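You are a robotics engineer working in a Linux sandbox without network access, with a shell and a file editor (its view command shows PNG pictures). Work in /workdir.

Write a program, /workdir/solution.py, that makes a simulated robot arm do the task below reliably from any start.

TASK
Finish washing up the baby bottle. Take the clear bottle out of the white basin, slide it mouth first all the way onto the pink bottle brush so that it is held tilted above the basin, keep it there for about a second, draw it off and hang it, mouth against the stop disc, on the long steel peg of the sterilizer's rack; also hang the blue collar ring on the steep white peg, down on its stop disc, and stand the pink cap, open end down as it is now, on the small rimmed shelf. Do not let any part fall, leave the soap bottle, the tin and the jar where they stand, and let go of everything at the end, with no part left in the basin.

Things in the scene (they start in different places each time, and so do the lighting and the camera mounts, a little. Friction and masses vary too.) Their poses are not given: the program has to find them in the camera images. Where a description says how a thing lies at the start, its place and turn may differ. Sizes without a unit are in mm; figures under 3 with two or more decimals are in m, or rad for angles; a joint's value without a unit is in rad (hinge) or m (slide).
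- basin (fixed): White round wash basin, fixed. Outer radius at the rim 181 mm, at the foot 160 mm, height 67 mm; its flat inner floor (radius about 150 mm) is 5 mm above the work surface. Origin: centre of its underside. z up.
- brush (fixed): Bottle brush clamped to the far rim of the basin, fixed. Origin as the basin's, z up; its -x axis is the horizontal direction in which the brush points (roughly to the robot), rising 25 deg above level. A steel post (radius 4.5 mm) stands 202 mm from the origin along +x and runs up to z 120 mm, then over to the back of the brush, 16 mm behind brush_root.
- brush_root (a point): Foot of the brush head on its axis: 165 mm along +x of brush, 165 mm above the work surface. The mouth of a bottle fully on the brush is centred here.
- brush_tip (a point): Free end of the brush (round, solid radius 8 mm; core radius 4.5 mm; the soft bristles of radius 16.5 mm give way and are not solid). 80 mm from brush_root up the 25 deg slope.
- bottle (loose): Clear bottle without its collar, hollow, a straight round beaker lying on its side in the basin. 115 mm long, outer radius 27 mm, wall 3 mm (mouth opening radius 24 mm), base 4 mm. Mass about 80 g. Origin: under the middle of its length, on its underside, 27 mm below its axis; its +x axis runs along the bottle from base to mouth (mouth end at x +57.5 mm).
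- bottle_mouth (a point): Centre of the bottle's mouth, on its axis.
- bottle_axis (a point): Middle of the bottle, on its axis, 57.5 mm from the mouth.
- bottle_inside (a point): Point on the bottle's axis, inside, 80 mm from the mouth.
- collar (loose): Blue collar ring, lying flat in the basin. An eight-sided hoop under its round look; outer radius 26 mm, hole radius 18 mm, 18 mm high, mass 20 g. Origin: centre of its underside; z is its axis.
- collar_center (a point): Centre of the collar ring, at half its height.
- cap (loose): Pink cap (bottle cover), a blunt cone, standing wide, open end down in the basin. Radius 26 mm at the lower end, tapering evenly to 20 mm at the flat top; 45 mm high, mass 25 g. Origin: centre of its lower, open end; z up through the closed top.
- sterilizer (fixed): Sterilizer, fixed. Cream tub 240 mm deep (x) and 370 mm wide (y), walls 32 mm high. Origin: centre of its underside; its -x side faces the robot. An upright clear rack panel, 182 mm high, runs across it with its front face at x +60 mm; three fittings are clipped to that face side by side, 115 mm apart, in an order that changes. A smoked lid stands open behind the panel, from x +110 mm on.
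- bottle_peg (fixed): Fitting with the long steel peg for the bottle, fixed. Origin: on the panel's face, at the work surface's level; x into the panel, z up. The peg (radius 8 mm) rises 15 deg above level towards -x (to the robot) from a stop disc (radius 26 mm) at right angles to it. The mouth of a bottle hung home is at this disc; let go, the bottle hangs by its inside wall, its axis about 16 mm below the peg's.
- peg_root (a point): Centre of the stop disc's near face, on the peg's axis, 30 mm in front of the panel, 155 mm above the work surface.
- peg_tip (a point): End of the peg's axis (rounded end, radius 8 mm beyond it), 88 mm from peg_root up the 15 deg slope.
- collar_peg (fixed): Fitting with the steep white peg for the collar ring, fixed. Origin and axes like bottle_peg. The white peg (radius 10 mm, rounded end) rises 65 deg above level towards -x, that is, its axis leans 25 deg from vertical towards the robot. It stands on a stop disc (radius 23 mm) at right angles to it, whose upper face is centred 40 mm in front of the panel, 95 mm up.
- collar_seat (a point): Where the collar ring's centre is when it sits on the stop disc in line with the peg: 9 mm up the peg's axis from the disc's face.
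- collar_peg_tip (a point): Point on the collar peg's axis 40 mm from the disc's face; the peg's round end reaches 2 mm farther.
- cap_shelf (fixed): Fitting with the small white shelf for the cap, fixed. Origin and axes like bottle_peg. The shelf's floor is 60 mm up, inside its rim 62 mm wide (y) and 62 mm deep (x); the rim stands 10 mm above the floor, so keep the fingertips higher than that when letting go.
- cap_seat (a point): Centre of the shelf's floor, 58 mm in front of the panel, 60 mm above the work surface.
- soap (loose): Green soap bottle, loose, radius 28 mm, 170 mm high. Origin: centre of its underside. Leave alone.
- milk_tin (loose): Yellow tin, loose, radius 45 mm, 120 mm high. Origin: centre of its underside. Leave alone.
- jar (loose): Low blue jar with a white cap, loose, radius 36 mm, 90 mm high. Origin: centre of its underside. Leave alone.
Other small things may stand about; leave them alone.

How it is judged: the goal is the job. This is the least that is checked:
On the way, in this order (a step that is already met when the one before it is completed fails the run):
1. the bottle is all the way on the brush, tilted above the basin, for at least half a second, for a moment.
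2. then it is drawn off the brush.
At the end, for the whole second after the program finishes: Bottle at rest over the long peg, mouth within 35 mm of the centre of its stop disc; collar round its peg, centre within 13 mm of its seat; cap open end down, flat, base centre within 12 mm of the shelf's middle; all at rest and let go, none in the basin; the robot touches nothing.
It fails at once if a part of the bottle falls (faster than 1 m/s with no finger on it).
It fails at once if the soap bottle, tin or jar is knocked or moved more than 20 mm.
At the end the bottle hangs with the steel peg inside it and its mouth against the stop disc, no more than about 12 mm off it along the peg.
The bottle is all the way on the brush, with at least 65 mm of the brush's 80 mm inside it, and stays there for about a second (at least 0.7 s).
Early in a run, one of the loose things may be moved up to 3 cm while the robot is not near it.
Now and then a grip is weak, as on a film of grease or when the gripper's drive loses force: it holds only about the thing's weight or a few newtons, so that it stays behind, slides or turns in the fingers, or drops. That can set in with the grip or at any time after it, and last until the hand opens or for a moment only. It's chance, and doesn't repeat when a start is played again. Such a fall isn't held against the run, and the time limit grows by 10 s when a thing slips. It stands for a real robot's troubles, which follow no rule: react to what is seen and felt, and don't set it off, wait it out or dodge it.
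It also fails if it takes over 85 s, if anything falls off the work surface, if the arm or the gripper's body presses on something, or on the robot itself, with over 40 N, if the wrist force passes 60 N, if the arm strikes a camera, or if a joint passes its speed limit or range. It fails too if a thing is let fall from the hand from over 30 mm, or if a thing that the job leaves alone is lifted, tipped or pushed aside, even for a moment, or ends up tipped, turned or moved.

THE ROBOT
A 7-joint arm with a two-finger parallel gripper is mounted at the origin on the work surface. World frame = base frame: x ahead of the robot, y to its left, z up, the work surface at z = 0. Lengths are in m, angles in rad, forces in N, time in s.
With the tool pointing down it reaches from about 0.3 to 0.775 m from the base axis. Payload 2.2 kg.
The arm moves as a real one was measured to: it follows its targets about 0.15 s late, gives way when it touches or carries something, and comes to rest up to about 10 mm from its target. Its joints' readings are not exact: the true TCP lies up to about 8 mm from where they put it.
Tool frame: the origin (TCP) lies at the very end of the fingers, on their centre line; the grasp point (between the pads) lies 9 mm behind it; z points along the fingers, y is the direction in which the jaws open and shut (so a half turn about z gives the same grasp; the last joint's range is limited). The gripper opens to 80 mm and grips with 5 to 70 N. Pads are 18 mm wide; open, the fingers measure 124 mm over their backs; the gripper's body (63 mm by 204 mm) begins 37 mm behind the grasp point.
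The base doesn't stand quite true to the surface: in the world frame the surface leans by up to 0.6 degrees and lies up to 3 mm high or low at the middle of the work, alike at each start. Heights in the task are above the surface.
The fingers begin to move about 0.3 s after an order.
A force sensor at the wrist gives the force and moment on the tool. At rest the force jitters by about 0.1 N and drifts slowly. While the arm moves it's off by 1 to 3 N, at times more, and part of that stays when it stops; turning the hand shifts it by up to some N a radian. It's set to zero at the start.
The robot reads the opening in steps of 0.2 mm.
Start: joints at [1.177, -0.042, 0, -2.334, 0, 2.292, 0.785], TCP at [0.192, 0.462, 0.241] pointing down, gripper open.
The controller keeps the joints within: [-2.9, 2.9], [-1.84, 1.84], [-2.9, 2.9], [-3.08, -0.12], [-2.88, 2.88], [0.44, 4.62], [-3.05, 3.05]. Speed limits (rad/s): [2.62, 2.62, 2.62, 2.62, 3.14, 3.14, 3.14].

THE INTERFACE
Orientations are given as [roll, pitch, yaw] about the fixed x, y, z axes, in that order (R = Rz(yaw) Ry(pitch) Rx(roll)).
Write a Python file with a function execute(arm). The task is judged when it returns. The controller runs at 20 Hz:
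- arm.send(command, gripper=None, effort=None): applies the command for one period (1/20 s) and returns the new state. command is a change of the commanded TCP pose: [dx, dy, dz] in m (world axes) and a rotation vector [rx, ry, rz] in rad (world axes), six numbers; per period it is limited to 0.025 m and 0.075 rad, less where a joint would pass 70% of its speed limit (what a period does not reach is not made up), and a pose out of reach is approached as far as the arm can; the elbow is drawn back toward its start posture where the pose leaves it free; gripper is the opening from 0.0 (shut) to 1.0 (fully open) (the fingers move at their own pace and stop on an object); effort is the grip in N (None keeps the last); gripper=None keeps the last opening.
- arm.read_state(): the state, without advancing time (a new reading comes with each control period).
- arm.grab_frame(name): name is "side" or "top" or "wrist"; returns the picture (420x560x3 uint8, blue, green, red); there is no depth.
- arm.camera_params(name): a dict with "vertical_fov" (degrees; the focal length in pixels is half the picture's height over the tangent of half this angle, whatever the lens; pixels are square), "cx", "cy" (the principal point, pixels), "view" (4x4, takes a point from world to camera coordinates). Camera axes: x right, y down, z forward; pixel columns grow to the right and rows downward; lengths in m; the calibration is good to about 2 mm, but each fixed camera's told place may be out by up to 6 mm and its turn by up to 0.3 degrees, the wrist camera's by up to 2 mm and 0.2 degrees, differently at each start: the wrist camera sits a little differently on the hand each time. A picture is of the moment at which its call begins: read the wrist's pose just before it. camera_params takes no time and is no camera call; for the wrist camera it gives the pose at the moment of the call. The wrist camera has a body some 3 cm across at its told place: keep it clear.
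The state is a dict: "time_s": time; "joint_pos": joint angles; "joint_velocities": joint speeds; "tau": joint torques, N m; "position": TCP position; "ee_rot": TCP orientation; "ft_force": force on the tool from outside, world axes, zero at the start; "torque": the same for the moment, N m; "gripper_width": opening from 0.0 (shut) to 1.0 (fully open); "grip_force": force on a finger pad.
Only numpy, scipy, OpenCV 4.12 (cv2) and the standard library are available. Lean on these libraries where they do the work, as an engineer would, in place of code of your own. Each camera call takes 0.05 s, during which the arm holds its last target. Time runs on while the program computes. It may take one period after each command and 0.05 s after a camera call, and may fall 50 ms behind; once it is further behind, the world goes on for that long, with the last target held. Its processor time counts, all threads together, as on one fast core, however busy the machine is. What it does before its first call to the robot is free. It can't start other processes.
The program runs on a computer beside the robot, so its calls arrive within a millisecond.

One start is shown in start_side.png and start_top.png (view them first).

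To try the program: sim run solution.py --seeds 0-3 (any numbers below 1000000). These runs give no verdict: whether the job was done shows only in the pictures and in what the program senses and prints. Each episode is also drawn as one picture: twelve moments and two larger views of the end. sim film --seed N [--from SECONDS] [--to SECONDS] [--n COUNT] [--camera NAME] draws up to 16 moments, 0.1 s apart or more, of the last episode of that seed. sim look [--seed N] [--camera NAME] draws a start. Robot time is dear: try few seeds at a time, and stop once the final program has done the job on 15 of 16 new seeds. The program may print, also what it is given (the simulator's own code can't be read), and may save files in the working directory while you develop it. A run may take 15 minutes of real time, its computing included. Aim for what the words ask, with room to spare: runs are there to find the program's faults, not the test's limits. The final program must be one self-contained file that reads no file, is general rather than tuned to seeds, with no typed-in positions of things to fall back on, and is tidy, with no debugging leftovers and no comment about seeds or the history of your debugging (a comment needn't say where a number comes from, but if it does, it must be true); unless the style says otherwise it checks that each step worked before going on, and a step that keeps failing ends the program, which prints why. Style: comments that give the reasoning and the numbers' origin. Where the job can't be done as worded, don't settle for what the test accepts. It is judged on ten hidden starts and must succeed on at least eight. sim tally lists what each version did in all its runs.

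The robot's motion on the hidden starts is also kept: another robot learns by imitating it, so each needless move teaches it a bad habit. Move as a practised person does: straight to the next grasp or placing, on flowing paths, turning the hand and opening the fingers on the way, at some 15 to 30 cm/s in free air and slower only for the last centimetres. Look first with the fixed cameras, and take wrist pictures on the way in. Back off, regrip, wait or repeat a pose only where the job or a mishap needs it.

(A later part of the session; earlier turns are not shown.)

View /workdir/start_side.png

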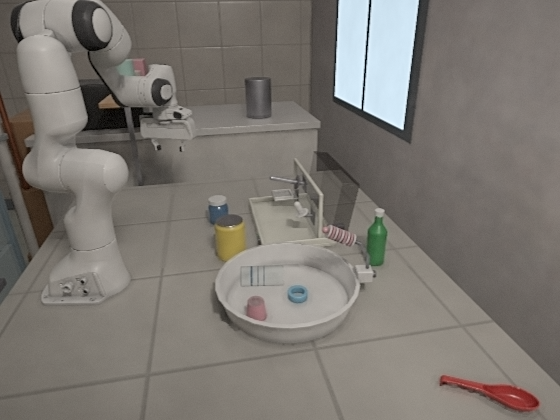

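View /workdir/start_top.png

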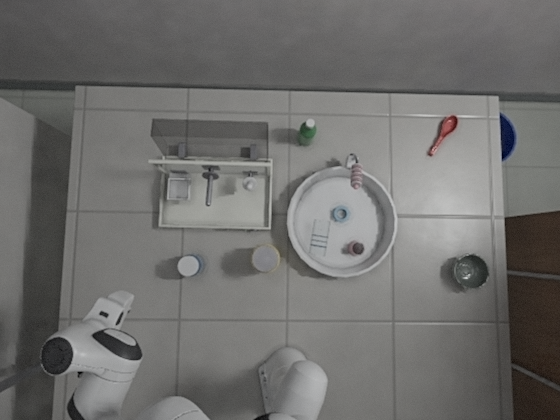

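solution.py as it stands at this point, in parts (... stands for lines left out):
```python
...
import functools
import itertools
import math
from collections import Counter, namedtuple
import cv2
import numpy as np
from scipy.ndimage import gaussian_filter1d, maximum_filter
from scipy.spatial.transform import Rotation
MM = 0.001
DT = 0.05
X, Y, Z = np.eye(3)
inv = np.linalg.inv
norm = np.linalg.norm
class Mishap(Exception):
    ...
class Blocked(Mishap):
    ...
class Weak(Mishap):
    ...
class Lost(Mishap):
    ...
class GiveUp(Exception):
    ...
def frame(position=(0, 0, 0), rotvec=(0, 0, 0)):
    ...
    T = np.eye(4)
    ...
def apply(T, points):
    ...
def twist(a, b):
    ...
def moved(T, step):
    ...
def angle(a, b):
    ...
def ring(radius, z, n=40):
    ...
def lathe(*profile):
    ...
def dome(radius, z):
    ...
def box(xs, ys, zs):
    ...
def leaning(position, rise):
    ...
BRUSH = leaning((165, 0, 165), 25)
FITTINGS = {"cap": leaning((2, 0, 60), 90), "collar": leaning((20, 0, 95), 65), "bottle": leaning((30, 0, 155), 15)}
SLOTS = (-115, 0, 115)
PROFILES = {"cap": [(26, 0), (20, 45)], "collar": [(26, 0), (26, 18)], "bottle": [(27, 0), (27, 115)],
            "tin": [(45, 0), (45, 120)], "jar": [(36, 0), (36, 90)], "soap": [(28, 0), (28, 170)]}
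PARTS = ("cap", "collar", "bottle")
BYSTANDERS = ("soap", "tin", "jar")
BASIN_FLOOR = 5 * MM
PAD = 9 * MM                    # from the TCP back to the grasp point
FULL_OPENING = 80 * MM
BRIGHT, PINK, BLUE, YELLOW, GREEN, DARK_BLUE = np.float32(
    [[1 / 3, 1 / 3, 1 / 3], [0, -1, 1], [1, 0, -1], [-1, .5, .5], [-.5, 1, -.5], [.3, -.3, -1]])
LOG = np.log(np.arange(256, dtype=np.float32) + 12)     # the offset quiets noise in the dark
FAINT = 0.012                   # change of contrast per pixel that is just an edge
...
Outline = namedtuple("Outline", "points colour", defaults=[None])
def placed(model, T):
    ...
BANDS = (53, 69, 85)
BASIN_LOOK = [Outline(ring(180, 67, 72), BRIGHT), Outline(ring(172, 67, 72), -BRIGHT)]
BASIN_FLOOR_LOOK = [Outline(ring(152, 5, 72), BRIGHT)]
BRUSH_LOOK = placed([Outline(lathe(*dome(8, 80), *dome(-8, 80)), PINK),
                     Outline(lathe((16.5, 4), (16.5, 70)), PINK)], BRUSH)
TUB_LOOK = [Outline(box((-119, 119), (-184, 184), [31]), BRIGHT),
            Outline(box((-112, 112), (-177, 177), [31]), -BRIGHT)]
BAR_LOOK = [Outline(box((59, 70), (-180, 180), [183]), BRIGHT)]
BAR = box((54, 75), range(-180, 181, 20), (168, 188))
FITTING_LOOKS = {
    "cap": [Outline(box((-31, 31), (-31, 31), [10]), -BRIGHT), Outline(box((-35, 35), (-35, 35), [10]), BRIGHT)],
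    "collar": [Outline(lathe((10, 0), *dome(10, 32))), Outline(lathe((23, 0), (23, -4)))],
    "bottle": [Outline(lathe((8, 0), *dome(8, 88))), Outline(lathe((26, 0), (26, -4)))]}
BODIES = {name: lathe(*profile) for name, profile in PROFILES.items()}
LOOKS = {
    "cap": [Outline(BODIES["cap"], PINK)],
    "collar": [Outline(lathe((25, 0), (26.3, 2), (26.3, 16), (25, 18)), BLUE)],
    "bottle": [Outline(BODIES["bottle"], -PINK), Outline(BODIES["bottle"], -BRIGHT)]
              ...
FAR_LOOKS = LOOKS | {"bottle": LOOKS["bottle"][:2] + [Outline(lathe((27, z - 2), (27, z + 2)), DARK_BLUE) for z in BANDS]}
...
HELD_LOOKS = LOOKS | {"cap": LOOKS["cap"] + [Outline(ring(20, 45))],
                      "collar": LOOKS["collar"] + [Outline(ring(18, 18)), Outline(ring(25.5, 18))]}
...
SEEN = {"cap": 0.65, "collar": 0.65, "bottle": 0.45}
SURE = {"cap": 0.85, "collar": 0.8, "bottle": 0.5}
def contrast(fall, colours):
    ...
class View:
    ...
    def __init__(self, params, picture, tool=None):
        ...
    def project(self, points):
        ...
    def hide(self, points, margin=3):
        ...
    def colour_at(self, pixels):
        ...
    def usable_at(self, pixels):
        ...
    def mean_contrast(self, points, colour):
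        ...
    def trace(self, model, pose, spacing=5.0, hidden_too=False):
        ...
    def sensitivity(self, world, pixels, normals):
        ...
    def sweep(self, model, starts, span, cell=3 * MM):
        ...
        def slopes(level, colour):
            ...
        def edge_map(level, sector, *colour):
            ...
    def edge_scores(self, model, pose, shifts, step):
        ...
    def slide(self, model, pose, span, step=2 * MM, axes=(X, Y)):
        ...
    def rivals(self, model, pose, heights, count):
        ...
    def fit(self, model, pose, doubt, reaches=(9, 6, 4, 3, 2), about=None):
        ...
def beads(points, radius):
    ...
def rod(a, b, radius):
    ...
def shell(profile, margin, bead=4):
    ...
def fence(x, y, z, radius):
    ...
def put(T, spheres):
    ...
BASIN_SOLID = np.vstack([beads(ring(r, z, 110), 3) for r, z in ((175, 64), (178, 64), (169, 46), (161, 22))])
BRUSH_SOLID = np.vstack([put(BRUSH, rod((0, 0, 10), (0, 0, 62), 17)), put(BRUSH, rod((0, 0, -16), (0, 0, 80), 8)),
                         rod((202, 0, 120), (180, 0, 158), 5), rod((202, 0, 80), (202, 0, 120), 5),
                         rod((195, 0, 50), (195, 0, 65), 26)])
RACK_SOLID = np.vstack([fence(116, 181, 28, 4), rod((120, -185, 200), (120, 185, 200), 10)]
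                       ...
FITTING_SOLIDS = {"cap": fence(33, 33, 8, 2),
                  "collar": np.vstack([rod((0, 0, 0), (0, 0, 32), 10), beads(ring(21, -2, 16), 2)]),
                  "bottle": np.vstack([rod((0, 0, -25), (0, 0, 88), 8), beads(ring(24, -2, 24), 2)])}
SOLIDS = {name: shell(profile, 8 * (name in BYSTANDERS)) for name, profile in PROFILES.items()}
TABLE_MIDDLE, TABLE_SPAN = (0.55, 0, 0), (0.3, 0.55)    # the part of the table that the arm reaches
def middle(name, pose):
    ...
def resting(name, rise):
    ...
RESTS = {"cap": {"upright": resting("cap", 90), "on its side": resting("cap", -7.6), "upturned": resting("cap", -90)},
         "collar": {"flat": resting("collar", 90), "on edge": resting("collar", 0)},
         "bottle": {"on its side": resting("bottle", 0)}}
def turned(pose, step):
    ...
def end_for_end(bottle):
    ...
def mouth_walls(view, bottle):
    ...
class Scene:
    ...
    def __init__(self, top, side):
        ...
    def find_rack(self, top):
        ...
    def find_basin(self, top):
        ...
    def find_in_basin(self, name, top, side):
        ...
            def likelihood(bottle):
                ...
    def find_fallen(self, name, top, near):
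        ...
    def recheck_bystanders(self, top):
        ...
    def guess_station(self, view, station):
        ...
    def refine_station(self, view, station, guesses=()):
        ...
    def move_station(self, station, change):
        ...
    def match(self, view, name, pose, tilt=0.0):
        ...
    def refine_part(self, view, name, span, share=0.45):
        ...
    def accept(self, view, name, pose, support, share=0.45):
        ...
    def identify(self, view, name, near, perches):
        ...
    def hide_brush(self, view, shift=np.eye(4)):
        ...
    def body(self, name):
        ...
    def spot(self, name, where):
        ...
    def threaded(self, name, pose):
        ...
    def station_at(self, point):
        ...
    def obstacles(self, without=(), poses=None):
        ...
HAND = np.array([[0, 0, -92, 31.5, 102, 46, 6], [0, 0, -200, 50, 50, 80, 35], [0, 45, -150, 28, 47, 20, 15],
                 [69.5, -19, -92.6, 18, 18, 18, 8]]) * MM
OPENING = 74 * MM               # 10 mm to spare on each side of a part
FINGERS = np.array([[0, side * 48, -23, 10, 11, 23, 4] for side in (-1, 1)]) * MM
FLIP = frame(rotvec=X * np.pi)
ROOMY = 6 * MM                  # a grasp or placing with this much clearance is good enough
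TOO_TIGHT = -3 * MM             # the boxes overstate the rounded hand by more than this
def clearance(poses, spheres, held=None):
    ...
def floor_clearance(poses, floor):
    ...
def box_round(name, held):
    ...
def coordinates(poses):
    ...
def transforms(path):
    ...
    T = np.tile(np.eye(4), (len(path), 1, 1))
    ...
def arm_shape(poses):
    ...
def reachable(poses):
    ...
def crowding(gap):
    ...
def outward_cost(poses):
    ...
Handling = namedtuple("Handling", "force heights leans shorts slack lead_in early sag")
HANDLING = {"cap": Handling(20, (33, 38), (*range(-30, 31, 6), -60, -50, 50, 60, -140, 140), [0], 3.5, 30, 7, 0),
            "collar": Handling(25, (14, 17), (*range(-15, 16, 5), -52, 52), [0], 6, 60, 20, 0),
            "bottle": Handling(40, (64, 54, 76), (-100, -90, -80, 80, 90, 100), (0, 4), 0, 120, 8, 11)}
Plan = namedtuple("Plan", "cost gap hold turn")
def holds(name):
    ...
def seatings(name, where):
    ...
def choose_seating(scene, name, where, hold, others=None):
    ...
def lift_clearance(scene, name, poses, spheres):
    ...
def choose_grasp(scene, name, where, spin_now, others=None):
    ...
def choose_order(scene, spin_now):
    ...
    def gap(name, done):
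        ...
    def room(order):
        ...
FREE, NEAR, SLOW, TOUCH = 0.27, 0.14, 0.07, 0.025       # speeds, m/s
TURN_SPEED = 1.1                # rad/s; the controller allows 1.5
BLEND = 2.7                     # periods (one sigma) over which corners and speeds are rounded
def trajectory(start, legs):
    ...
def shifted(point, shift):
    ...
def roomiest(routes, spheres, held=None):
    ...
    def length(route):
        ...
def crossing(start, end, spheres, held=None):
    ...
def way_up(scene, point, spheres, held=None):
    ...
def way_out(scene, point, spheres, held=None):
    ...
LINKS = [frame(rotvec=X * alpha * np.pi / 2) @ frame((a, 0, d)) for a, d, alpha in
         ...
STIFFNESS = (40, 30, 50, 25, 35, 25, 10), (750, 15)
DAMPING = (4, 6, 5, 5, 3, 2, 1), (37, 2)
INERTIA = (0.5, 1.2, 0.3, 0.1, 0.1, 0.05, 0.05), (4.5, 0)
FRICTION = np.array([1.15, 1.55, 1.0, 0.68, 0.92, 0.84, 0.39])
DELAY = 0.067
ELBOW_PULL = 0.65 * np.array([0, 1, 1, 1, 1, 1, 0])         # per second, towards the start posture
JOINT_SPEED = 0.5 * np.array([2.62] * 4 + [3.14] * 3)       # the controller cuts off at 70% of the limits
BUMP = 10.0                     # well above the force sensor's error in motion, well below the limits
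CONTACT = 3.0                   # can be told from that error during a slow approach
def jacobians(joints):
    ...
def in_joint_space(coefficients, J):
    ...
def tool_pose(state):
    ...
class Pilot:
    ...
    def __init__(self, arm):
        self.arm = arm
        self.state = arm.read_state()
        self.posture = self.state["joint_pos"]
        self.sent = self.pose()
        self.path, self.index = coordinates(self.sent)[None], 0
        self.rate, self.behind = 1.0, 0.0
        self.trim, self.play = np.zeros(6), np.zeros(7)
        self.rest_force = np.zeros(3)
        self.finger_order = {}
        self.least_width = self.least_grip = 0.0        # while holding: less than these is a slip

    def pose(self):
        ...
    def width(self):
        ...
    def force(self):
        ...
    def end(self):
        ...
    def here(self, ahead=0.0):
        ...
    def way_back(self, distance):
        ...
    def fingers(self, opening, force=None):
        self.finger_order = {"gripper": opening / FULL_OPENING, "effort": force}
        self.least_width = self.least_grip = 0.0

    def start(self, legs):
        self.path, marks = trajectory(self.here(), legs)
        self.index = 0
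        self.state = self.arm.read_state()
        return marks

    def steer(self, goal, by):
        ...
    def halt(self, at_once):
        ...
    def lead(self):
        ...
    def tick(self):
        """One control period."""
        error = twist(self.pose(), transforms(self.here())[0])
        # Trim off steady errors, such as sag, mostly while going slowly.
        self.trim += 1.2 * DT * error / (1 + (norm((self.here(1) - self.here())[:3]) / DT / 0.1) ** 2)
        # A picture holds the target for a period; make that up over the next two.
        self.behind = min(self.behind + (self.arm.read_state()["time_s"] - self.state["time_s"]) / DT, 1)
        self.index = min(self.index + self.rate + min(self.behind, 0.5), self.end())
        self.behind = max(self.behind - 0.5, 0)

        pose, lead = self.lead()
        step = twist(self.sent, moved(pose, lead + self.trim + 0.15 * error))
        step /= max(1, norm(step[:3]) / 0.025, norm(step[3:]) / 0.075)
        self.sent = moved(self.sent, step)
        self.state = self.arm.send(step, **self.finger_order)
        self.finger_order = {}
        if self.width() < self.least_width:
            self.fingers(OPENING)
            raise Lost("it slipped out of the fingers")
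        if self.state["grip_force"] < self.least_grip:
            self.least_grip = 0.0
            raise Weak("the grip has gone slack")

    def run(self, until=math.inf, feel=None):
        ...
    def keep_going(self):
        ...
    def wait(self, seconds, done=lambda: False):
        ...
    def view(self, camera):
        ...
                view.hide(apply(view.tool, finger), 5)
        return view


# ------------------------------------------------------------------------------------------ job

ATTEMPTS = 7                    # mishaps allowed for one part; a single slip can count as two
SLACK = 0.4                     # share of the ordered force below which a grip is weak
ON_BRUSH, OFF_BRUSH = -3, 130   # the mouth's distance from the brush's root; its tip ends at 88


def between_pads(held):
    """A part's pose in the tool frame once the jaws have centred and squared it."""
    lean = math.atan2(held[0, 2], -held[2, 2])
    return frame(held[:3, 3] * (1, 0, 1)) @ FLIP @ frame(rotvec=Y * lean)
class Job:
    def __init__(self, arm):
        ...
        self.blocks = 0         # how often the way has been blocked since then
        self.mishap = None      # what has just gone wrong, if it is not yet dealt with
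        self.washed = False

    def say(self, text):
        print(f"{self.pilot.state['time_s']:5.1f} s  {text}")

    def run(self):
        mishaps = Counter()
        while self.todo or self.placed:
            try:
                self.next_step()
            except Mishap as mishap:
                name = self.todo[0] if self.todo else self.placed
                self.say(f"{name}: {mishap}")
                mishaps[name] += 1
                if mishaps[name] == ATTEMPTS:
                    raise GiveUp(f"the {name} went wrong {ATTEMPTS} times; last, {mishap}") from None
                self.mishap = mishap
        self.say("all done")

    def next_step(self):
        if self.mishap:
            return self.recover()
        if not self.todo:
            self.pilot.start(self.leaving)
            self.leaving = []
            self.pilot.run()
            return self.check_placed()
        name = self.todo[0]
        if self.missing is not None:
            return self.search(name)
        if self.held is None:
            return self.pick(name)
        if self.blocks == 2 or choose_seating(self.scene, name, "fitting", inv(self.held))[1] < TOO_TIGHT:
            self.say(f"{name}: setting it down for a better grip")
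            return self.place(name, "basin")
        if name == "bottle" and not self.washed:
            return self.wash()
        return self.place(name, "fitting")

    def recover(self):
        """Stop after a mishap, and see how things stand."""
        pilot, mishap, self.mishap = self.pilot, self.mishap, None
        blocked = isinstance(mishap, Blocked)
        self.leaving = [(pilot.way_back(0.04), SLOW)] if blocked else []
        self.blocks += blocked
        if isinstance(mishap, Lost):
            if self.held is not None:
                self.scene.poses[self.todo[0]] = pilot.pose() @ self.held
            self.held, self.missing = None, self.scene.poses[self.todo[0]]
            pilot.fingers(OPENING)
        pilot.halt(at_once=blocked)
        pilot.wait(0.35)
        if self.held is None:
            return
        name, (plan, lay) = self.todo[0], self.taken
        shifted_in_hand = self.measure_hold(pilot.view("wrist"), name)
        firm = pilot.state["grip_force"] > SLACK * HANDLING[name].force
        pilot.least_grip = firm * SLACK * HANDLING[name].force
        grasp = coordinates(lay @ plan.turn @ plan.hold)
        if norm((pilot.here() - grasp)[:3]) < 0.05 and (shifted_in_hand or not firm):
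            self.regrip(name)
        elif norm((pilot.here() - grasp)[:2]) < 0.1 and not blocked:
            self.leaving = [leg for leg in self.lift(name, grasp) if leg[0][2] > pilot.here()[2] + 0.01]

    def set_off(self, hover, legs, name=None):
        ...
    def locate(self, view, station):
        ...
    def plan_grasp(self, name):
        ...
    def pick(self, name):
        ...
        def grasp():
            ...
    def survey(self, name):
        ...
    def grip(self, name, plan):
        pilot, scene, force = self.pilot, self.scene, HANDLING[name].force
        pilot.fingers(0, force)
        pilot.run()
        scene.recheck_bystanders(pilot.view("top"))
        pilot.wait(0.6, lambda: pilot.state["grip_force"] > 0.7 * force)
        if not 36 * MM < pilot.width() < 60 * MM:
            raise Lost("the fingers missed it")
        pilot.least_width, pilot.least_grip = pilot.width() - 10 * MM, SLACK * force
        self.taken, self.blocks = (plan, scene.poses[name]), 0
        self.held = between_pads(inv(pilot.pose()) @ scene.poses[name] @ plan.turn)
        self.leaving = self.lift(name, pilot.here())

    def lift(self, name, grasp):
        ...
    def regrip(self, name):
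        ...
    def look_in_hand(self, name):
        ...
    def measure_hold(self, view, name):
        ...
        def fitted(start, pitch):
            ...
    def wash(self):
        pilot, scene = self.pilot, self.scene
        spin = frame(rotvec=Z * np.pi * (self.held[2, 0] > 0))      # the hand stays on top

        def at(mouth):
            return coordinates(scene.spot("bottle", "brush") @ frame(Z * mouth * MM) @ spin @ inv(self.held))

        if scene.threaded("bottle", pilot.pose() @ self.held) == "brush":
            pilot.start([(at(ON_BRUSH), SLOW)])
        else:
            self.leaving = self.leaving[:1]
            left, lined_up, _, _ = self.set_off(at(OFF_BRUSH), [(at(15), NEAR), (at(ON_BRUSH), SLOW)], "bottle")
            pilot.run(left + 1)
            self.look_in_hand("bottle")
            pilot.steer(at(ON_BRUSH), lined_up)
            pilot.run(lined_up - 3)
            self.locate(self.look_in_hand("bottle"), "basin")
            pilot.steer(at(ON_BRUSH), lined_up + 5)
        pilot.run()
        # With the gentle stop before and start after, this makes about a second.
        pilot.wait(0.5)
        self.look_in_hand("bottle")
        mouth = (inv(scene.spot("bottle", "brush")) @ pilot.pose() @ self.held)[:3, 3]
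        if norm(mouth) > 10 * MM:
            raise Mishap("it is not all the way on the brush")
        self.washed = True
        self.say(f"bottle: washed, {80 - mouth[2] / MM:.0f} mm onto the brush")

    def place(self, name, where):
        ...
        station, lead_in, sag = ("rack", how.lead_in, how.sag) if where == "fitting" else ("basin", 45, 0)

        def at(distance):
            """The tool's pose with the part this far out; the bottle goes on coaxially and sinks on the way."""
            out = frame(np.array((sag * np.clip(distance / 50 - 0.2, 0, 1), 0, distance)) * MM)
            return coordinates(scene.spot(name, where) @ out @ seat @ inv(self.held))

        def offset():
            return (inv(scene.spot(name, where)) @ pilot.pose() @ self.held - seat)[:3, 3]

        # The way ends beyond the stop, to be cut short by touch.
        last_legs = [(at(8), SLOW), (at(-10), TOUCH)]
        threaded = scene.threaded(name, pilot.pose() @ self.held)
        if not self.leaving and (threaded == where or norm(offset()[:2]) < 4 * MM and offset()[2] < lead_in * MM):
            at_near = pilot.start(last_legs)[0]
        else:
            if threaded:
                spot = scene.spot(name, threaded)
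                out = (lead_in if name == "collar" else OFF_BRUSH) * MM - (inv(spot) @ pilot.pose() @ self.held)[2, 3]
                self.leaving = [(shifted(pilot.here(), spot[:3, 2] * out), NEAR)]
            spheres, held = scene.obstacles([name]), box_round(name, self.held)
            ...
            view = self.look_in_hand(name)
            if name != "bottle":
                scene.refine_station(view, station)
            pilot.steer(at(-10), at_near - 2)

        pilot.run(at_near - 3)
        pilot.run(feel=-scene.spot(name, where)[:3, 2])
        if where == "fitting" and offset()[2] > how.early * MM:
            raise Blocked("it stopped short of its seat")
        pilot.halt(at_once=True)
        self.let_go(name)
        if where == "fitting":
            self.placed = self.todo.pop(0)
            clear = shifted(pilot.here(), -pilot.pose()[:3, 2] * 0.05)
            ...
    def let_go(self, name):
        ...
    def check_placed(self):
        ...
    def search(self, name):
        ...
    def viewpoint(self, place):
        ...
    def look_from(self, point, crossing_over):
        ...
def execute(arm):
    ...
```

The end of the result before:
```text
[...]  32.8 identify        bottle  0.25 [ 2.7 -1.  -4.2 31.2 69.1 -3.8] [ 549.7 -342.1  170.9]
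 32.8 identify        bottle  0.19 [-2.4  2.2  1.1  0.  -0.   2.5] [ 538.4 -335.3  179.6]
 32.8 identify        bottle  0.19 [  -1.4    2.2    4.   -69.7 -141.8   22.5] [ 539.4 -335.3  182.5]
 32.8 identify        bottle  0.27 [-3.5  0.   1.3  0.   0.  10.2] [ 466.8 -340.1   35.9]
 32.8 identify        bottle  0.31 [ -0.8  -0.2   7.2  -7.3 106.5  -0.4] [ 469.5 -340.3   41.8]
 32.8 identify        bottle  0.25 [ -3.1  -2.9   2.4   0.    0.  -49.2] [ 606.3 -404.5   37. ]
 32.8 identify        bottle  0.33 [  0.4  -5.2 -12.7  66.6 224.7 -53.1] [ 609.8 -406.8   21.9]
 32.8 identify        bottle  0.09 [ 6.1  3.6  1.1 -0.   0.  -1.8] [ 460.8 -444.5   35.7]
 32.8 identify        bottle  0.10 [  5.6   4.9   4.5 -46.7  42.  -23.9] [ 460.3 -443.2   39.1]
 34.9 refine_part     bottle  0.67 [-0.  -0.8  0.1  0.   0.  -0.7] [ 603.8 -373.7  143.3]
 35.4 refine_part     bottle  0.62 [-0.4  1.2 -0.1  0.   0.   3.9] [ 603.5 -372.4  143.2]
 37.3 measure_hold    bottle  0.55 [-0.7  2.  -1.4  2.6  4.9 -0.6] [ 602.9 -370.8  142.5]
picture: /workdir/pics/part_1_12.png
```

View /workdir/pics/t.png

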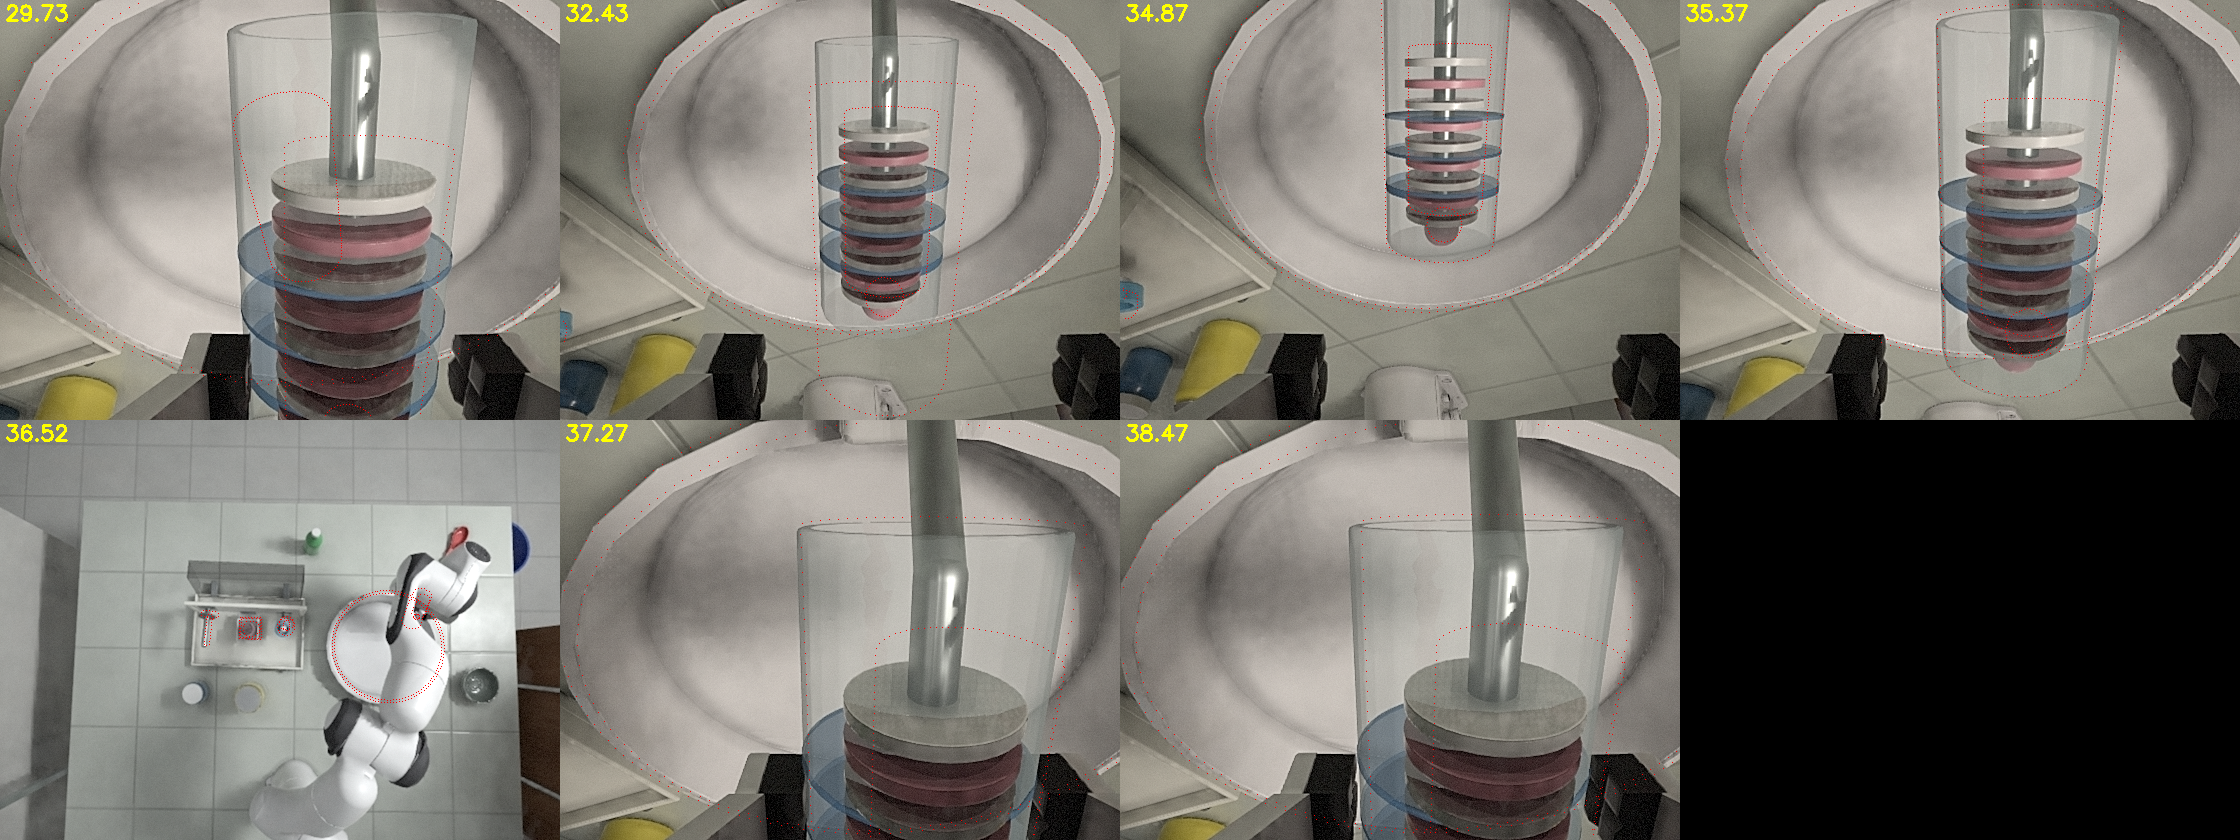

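```bash
cd /workdir && python3 - <<'E'
s=open('solution.py').read()
def rep(a,b,n=1):
    global s
    assert s.count(a)==n,(s.count(a),a)
    s=s.replace(a,b)
rep('''        firm = pilot.state["grip_force"] > SLACK * HANDLING[name].force
        pilot.least_grip = firm * SLACK * HANDLING[name].force
''','''        firm = pilot.check_grip()
''')
rep('''        self.least_width = self.least_grip = 0.0        # while holding: less than these is a slip
''','''        self.gripped = None     # the width and the force of the grip, while holding something
        self.firm = False
''')
rep('''"effort": force}
        self.least_width = self.least_grip = 0.0
''','''"effort": force}
        self.gripped, self.firm = None, False

    def check_grip(self):
        """Whether the pads still press, and have not closed in on a part that is sliding out."""
        width, force = self.gripped
        self.firm = self.state["grip_force"] > 0.4 * force and self.width() > width - 4 * MM
        return self.firm
''')
rep('''        if self.width() < self.least_width:
''','''        if self.gripped and self.width() < self.gripped[0] - 12 * MM:
''')
rep('''        if self.state["grip_force"] < self.least_grip:
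            self.least_grip = 0.0
''','''        if self.firm and not self.check_grip():
''')
rep('''        pilot.least_width, pilot.least_grip = pilot.width() - 10 * MM, SLACK * force
''','''        pilot.gripped, pilot.firm = (pilot.width(), force), True
''')
rep("SLACK = 0.4                     # share of the ordered force below which a grip is weak\n","")
rep('''        if self.blocks == 2 or''','''        if name == "bottle" and not self.pilot.firm and norm(self.offset(name, "brush")) < 30 * MM:
            self.say("bottle: leaving it on the brush for a better grip")
            self.let_go(name)
            self.missing = self.scene.poses[name]
            return None
        if self.blocks == 2 or''')
rep('''    def run(self):
        mishaps''','''    def offset(self, name, where):
        """Where the held part is, in the frame of a spot."""
        return (inv(self.scene.spot(name, where)) @ self.pilot.pose() @ self.held)[:3, 3]

    def run(self):
        mishaps''')
rep('''        mouth = (inv(scene.spot("bottle", "brush")) @ pilot.pose() @ self.held)[:3, 3]
        if norm(mouth) > 10 * MM:''','''        if norm(self.offset("bottle", "brush")) > 10 * MM:''')
rep('''f"bottle: washed, {80 - mouth[2] / MM:.0f} mm onto the brush"''','"bottle: washed"')
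rep('''        def offset():
            return (inv(scene.spot(name, where)) @ pilot.pose() @ self.held - seat)[:3, 3]

''','')
rep('''        if not self.leaving and (threaded == where or norm(offset()[:2]) < 4 * MM and offset()[2] < lead_in * MM):
''','''        off = self.offset(name, where) - seat[:3, 3]
        if not self.leaving and (threaded == where or norm(off[:2]) < 4 * MM and off[2] < lead_in * MM):
''')
rep('''                spot = scene.spot(name, threaded)
                out = (lead_in if name == "collar" else OFF_BRUSH) * MM - (inv(spot) @ pilot.pose() @ self.held)[2, 3]
                self.leaving = [(shifted(pilot.here(), spot[:3, 2] * out), NEAR)]
''','''                out = (OFF_BRUSH if name == "bottle" else how.lead_in) * MM - self.offset(name, threaded)[2]
                self.leaving = [(shifted(pilot.here(), scene.spot(name, threaded)[:3, 2] * out), NEAR)]
''')
rep("offset()[2] > how.early","self.offset(name, where)[2] > how.early")
open('solution.py','w').write(s)
E
sed -n '/^ATTEMPTS/,$p' solution.py
```

```text
ATTEMPTS = 7                    # mishaps allowed for one part; a single slip can count as two
ON_BRUSH, OFF_BRUSH = -3, 130   # the mouth's distance from the brush's root; its tip ends at 88


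def between_pads(held):
    """A part's pose in the tool frame once the jaws have centred and squared it."""
    lean = math.atan2(held[0, 2], -held[2, 2])
    return frame(held[:3, 3] * (1, 0, 1)) @ FLIP @ frame(rotvec=Y * lean)


class Job:
    def __init__(self, arm):
        self.pilot = Pilot(arm)
        self.scene = Scene(self.pilot.view("top"), self.pilot.view("side"))
        self.todo = choose_order(self.scene, self.pilot.here()[5])
        self.leaving = []       # legs that take the hand clear of where it is; the next move starts with them
        self.held = None        # the pose in the tool frame of the part in hand, which is todo[0]
        self.missing = None     # where todo[0] was last seen, if it is lost
        self.placed = None      # the part just put away, to be checked as the hand leaves it
        self.taken = None       # the plan of the last grasp, and the pose the part had then
        self.blocks = 0         # how often the way has been blocked since then
        self.mishap = None      # what has just gone wrong, if it is not yet dealt with
        self.washed = False

    def say(self, text):
        print(f"{self.pilot.state['time_s']:5.1f} s  {text}")

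    def offset(self, name, where):
        """Where the held part is, in the frame of a spot."""
        return (inv(self.scene.spot(name, where)) @ self.pilot.pose() @ self.held)[:3, 3]

    def run(self):
        mishaps = Counter()
        while self.todo or self.placed:
            try:
                self.next_step()
            except Mishap as mishap:
                name = self.todo[0] if self.todo else self.placed
                self.say(f"{name}: {mishap}")
                mishaps[name] += 1
                if mishaps[name] == ATTEMPTS:
                    raise GiveUp(f"the {name} went wrong {ATTEMPTS} times; last, {mishap}") from None
                self.mishap = mishap
        self.say("all done")

    def next_step(self):
        if self.mishap:
            return self.recover()
        if not self.todo:
            self.pilot.start(self.leaving)
            self.leaving = []
            self.pilot.run()
            return self.check_placed()
        name = self.todo[0]
        if self.missing is not None:
            return self.search(name)
        if self.held is None:
            return self.pick(name)
        if name == "bottle" and not self.pilot.firm and norm(self.offset(name, "brush")) < 30 * MM:
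            self.say("bottle: leaving it on the brush for a better grip")
            self.let_go(name)
            self.missing = self.scene.poses[name]
            return None
        if self.blocks == 2 or choose_seating(self.scene, name, "fitting", inv(self.held))[1] < TOO_TIGHT:
            self.say(f"{name}: setting it down for a better grip")
            return self.place(name, "basin")
        if name == "bottle" and not self.washed:
            return self.wash()
        return self.place(name, "fitting")

    def recover(self):
        """Stop after a mishap, and see how things stand."""
        pilot, mishap, self.mishap = self.pilot, self.mishap, None
        blocked = isinstance(mishap, Blocked)
        self.leaving = [(pilot.way_back(0.04), SLOW)] if blocked else []
        self.blocks += blocked
        if isinstance(mishap, Lost):
            if self.held is not None:
                self.scene.poses[self.todo[0]] = pilot.pose() @ self.held
            self.held, self.missing = None, self.scene.poses[self.todo[0]]
            pilot.fingers(OPENING)
        pilot.halt(at_once=blocked)
        pilot.wait(0.35)
        if self.held is None:
            return
        name, (plan, lay) = self.todo[0], self.taken
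        shifted_in_hand = self.measure_hold(pilot.view("wrist"), name)
        firm = pilot.check_grip()
        grasp = coordinates(lay @ plan.turn @ plan.hold)
        if norm((pilot.here() - grasp)[:3]) < 0.05 and (shifted_in_hand or not firm):
            self.regrip(name)
        elif norm((pilot.here() - grasp)[:2]) < 0.1 and not blocked:
            self.leaving = [leg for leg in self.lift(name, grasp) if leg[0][2] > pilot.here()[2] + 0.01]

    def set_off(self, hover, legs, name=None):
        """Start one flowing move: away from here, across to `hover` and on along `legs`.

        Returns the periods at which it has left, reaches `hover` and ends each leg.
        """
        start = self.leaving[-1][0] if self.leaving else self.pilot.here()
        held = None if self.held is None else box_round(name, self.held)
        marks = self.pilot.start(self.leaving + crossing(start, hover, self.scene.obstacles([name]), held) + legs)
        left = marks[0] if self.leaving else 0
        self.leaving = []
        return left, *marks[-len(legs) - 1:]

    def locate(self, view, station):
        """Find a station afresh in a wrist picture, without holding up the move."""
        self.pilot.keep_going()
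        guesses = self.scene.guess_station(view, station)
        self.pilot.keep_going()
        return self.scene.refine_station(view, station, guesses)

    # ---- taking a part

    def plan_grasp(self, name):
        """A grasp that takes a part to its fitting or, failing that, to the basin for a better one."""
        for where in ("fitting", "basin"):
            plan = choose_grasp(self.scene, name, where, self.pilot.here()[5])
            if plan.gap >= TOO_TIGHT:
                return plan
        raise GiveUp(f"the hand has no room to take the {name} as it lies")

    def pick(self, name):
        pilot, scene = self.pilot, self.scene
        plan = self.plan_grasp(name)

        def grasp():
            return coordinates(scene.poses[name] @ plan.turn @ plan.hold)

        above, hover = way_up(scene, grasp(), scene.obstacles([name]))
        left, at_hover, at_above, _ = self.set_off(hover, [(above, NEAR), (grasp(), SLOW)])
        pilot.fingers(OPENING)
        if self.placed:
            pilot.run(left + 2)
            self.check_placed()
        pilot.run(at_hover - 1)
        self.survey(name)
        gap = lift_clearance(scene, name, transforms(grasp()), scene.obstacles([name]))[0]
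        if gap < min(plan.gap - 2 * MM, ROOMY / 2) and self.plan_grasp(name).gap > gap + 2 * MM:
            raise Mishap("it is not quite where it was; another grasp has more room")
        pilot.steer(grasp(), at_above)
        pilot.run(at_above - 2)
        scene.refine_part(pilot.view("wrist"), name, 9 * MM)
        pilot.steer(grasp(), pilot.end() - 5)
        # The fingers start 0.3 s after the order, just as the hand arrives.
        pilot.run(pilot.end() - 7)
        self.grip(name, plan)

    def survey(self, name):
        """Refine the part to be taken and its surroundings from one wrist picture, a little each period."""
        pilot, scene = self.pilot, self.scene
        view, expected = pilot.view("wrist"), scene.poses[name]
        station = scene.station_at(expected[:3, 3])
        # Someone may have moved it by 30 mm. If not, all round it is off by as much as it is.
        if not scene.refine_part(view, name, 48 * MM):
            raise Lost("it is not where it was")
        pilot.keep_going()
        found, guesses = scene.poses[name], scene.guess_station(view, station)
        scene.move_station(station, frame(middle(name, found) - middle(name, expected)))
        scene.refine_station(view, station, guesses)
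        scene.poses[name] = found
        if name == "bottle" and not scene.threaded(name, scene.poses[name]):
            if mouth_walls(view, end_for_end(scene.poses[name])) > mouth_walls(view, scene.poses[name]) + 0.02:
                scene.poses[name] = end_for_end(scene.poses[name])
                raise Mishap("its mouth is at the other end")
        for other in self.todo[1:]:
            if scene.station_at(scene.poses[other][:3, 3]) == station:
                pilot.keep_going()
                scene.refine_part(view, other, 36 * MM)

    def grip(self, name, plan):
        pilot, scene, force = self.pilot, self.scene, HANDLING[name].force
        pilot.fingers(0, force)
        pilot.run()
        scene.recheck_bystanders(pilot.view("top"))
        pilot.wait(0.6, lambda: pilot.state["grip_force"] > 0.7 * force)
        if not 36 * MM < pilot.width() < 60 * MM:
            raise Lost("the fingers missed it")
        pilot.gripped, pilot.firm = (pilot.width(), force), True
        self.taken, self.blocks = (plan, scene.poses[name]), 0
        self.held = between_pads(inv(pilot.pose()) @ scene.poses[name] @ plan.turn)
        self.leaving = self.lift(name, pilot.here())

    def lift(self, name, grasp):
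        """Legs that raise a part from where it lay; none if it hangs on a peg or the brush."""
        if self.scene.threaded(name, self.scene.poses[name]):
            return []
        above, hover = way_up(self.scene, grasp, self.scene.obstacles([name]), box_round(name, self.held))
        return [(above, NEAR), (hover, FREE)]

    def regrip(self, name):
        """Put back a part that has only just been lifted, let go of it and take it afresh."""
        pilot, scene, (plan, lay) = self.pilot, self.scene, self.taken
        pilot.start([(coordinates(lay @ plan.turn @ plan.hold), SLOW)])
        pilot.run(feel=-Z)
        pilot.halt(at_once=True)
        self.let_go(name)
        scene.poses[name] = lay
        if not scene.refine_part(pilot.view("wrist"), name, 9 * MM, share=0.25):
            raise Lost("it did not come to rest as it lay")
        pilot.start([(coordinates(scene.poses[name] @ plan.turn @ plan.hold), SLOW)])
        pilot.run(pilot.end() - 7)
        self.grip(name, plan)

    def look_in_hand(self, name):
        """A wrist picture, with the held part checked and then masked."""
        view = self.pilot.view("wrist")
        if self.measure_hold(view, name):
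            raise Weak("it has shifted in the fingers")
        view.hide(apply(view.tool @ self.held, BODIES[name]), 8)
        return view

    def measure_hold(self, view, name):
        """Measure how the part sits between the fingers; true if that has changed much."""
        self.scene.hide_brush(view)
        look, pads = HELD_LOOKS[name], view.tool @ frame(-Z * PAD)

        def fitted(start, pitch):
            return view.fit(look, start, (0.003, 0.002, 0.002, 0.005, pitch, 0.005), (16, 10, 6, 4, 3), pads)

        pose, support = fitted(view.tool @ self.held, 0.04 if name == "bottle" else 0.012)
        if support < SURE[name]:
            # In a weak grip it can only slide along the pads and swing about them.
            swung = [pads @ frame(rotvec=Y * a) @ inv(pads) @ view.tool @ self.held for a in np.arange(-6, 7) * 0.15]
            slid = [view.slide(look, T, 16 * MM, axes=(pads[:3, 0], pads[:3, 2])) for T in swung]
            best = max((fitted(T, 0.08) for T, _ in sorted(slid, key=lambda s: -s[1])[:4]),
                       key=lambda fit: fit[1] - 0.1 * angle(fit[0][:3, 2], pose[:3, 2]))
            if best[1] > support + 0.1:
                pose, support = best
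        before = self.held
        if support >= SEEN[name]:
            self.held = inv(view.tool) @ pose
        return angle(before[:3, 2], self.held[:3, 2]) > 0.12 or norm((before - self.held)[:3, 3]) > 8 * MM

    # ---- washing and putting down

    def wash(self):
        pilot, scene = self.pilot, self.scene
        spin = frame(rotvec=Z * np.pi * (self.held[2, 0] > 0))      # the hand stays on top

        def at(mouth):
            return coordinates(scene.spot("bottle", "brush") @ frame(Z * mouth * MM) @ spin @ inv(self.held))

        if scene.threaded("bottle", pilot.pose() @ self.held) == "brush":
            pilot.start([(at(ON_BRUSH), SLOW)])
        else:
            self.leaving = self.leaving[:1]
            left, lined_up, _, _ = self.set_off(at(OFF_BRUSH), [(at(15), NEAR), (at(ON_BRUSH), SLOW)], "bottle")
            pilot.run(left + 1)
            self.look_in_hand("bottle")
            pilot.steer(at(ON_BRUSH), lined_up)
            pilot.run(lined_up - 3)
            self.locate(self.look_in_hand("bottle"), "basin")
            pilot.steer(at(ON_BRUSH), lined_up + 5)
        pilot.run()
        # With the gentle stop before and start after, this makes about a second.
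        pilot.wait(0.5)
        self.look_in_hand("bottle")
        if norm(self.offset("bottle", "brush")) > 10 * MM:
            raise Mishap("it is not all the way on the brush")
        self.washed = True
        self.say("bottle: washed")

    def place(self, name, where):
        """Put the held part down on its "fitting", or in the "basin" to be gripped afresh."""
        pilot, scene, how = self.pilot, self.scene, HANDLING[name]
        _, gap, seat = choose_seating(scene, name, where, inv(self.held))
        if gap < TOO_TIGHT:
            raise GiveUp(f"there is no room to put the {name} down as it sits in the fingers")
        station, lead_in, sag = ("rack", how.lead_in, how.sag) if where == "fitting" else ("basin", 45, 0)

        def at(distance):
            """The tool's pose with the part this far out; the bottle goes on coaxially and sinks on the way."""
            out = frame(np.array((sag * np.clip(distance / 50 - 0.2, 0, 1), 0, distance)) * MM)
            return coordinates(scene.spot(name, where) @ out @ seat @ inv(self.held))

        # The way ends beyond the stop, to be cut short by touch.
        last_legs = [(at(8), SLOW), (at(-10), TOUCH)]
        threaded = scene.threaded(name, pilot.pose() @ self.held)
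        off = self.offset(name, where) - seat[:3, 3]
        if not self.leaving and (threaded == where or norm(off[:2]) < 4 * MM and off[2] < lead_in * MM):
            at_near = pilot.start(last_legs)[0]
        else:
            if threaded:
                out = (OFF_BRUSH if name == "bottle" else how.lead_in) * MM - self.offset(name, threaded)[2]
                self.leaving = [(shifted(pilot.here(), scene.spot(name, threaded)[:3, 2] * out), NEAR)]
            spheres, held = scene.obstacles([name]), box_round(name, self.held)
            if where == "basin":
                hover, legs = way_up(scene, at(0), spheres, held)[1], [(at(lead_in), NEAR)]
            elif name == "bottle":
                hover, legs = at(lead_in + 20), [(at(lead_in), NEAR), (at(60), NEAR), (at(20), NEAR)]
            else:
                hover, legs = way_out(scene, at(lead_in), spheres, held), [(at(lead_in), NEAR)]
            left, at_hover, lined_up, *_, at_near, _ = self.set_off(hover, legs + last_legs, name)
            pilot.run(left + 1)
            self.look_in_hand(name)
            pilot.steer(at(-10), at_hover)

            # The held bottle fills the picture, and its peg leaves 16 mm of play anyway.
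            pilot.run(at_hover - 2)
            view = self.look_in_hand(name)
            if name != "bottle" and not self.locate(view, station) and station == "rack":
                raise Mishap("the rack is not to be seen")
            pilot.steer(at(-10), lined_up + 2)

            pilot.run(lined_up - 1)
            view = self.look_in_hand(name)
            if name != "bottle":
                scene.refine_station(view, station)
            pilot.steer(at(-10), at_near - 2)

        pilot.run(at_near - 3)
        pilot.run(feel=-scene.spot(name, where)[:3, 2])
        if where == "fitting" and self.offset(name, where)[2] > how.early * MM:
            raise Blocked("it stopped short of its seat")
        pilot.halt(at_once=True)
        self.let_go(name)
        if where == "fitting":
            self.placed = self.todo.pop(0)
            clear = shifted(pilot.here(), -pilot.pose()[:3, 2] * 0.05)
            self.leaving = [(clear, NEAR), (way_out(scene, clear, scene.obstacles()), FREE)]
        else:
            self.missing = scene.poses[name]

    def let_go(self, name):
        pilot = self.pilot
        self.scene.poses[name], self.held = pilot.pose() @ self.held, None
        free = pilot.width() + 4 * MM
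        pilot.fingers(OPENING)
        pilot.wait(1.5, lambda: pilot.width() > free)
        if pilot.width() <= free:
            raise GiveUp("the fingers do not open")

    def check_placed(self):
        """Look back at the part just put away; if it is not home, it goes back on the list."""
        scene, name = self.scene, self.placed
        view = self.pilot.view("wrist")
        self.locate(view, "rack")
        spot = scene.spot(name, "fitting")
        # Let go, the collar and the bottle settle against their pegs.
        rest = spot @ frame(-X * {"cap": 0, "collar": 6, "bottle": 16}[name] * MM)
        pose, _ = view.slide(LOOKS[name], rest, 8 * MM, axes=(spot[:3, 1], spot[:3, 2 if name == "bottle" else 0]))
        pose, support = view.fit(LOOKS[name], pose, (0.003, 0.003, 0.002, 0.02, 0.02, 0.02), (12, 8, 5, 3, 2), pose)
        off = (inv(rest) @ pose)[:3, 3]
        self.placed = None
        if support < SEEN[name] - 0.1 or norm(off) > 10 * MM:
            self.todo.insert(0, name)
            raise Lost("it is not on its seat")
        scene.poses[name] = pose
        self.say(f"{name}: in place")

    # ---- finding a lost part

    def search(self, name):
        """Look down where the part was last seen; if it is not there, ask the overhead camera."""
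        pilot, scene, last = self.pilot, self.scene, self.missing
        near, perches = middle(name, last), []
        for where in ("fitting", "brush")[:1 + (name == "bottle")]:
            spot = scene.spot(name, where)
            if norm((inv(spot) @ last)[:3, 3]) < 0.1:
                hang, depths = (16, range(-20, 61, 8)) if name == "bottle" else (0, (0, 10, 20))
                perches += [spot @ frame(np.array((-hang, 0, depth)) * MM) for depth in depths]
        if perches:
            self.look_from(shifted(pilot.here(), -pilot.pose()[:3, 2] * 0.06) if pilot.here()[2] < near[2] + 0.04 else pilot.here(), False)
        else:
            self.look_from(self.viewpoint(near), True)
        found = scene.identify(pilot.view("wrist"), name, near, perches)
        if not found:
            bearing = math.atan2(near[1], near[0])
            aside = bearing + (0.8 if bearing < 0.1 else -0.8)
            self.look_from(np.array([0.52 * math.cos(aside), 0.52 * math.sin(aside), 0.28, 0, 0, aside + np.pi / 4]), True)
            for place in scene.find_fallen(name, pilot.view("top"), near):
                if found or not 0.3 < norm(place[:2]) < 0.78:
                    continue
                self.look_from(self.viewpoint(place), True)
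                view = pilot.view("wrist")
                self.locate(view, scene.station_at(place))
                found = scene.identify(view, name, place, [])
        if not found:
            raise GiveUp(f"the {name} is nowhere to be found within reach")
        self.missing = None
        self.say(f"{name}: found")

    def viewpoint(self, place):
        """An upright pose of the hand from which the wrist camera shows a place on the table."""
        spins = self.pilot.here()[5] + np.array([0, -0.6, 0.6, -1.2, 1.2])
        views = np.array([(place[0] - back * math.cos(spin), place[1] - back * math.sin(spin), height, 0, 0, spin)
                          for height, back in ((0.15, 0.01), (0.19, 0.0), (0.24, -0.01)) for spin in spins])
        poses = transforms(views)
        gaps = clearance(poses, self.scene.obstacles(self.todo[:1]))
        return views[np.argmax(np.minimum(gaps, 0.025) + reachable(poses))]

    def look_from(self, point, crossing_over):
        pilot = self.pilot
        if not crossing_over:
            pilot.start([(point, NEAR)])
        else:
            if pilot.here()[2] < 0.1:
                self.leaving = [(shifted(pilot.here(), Z * 0.06), NEAR)]
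            self.set_off(point, [], self.todo[0])
        pilot.run()


def execute(arm):
    try:
        Job(arm).run()
    except GiveUp as reason:
        print(f"Stopped: {reason}.")
```

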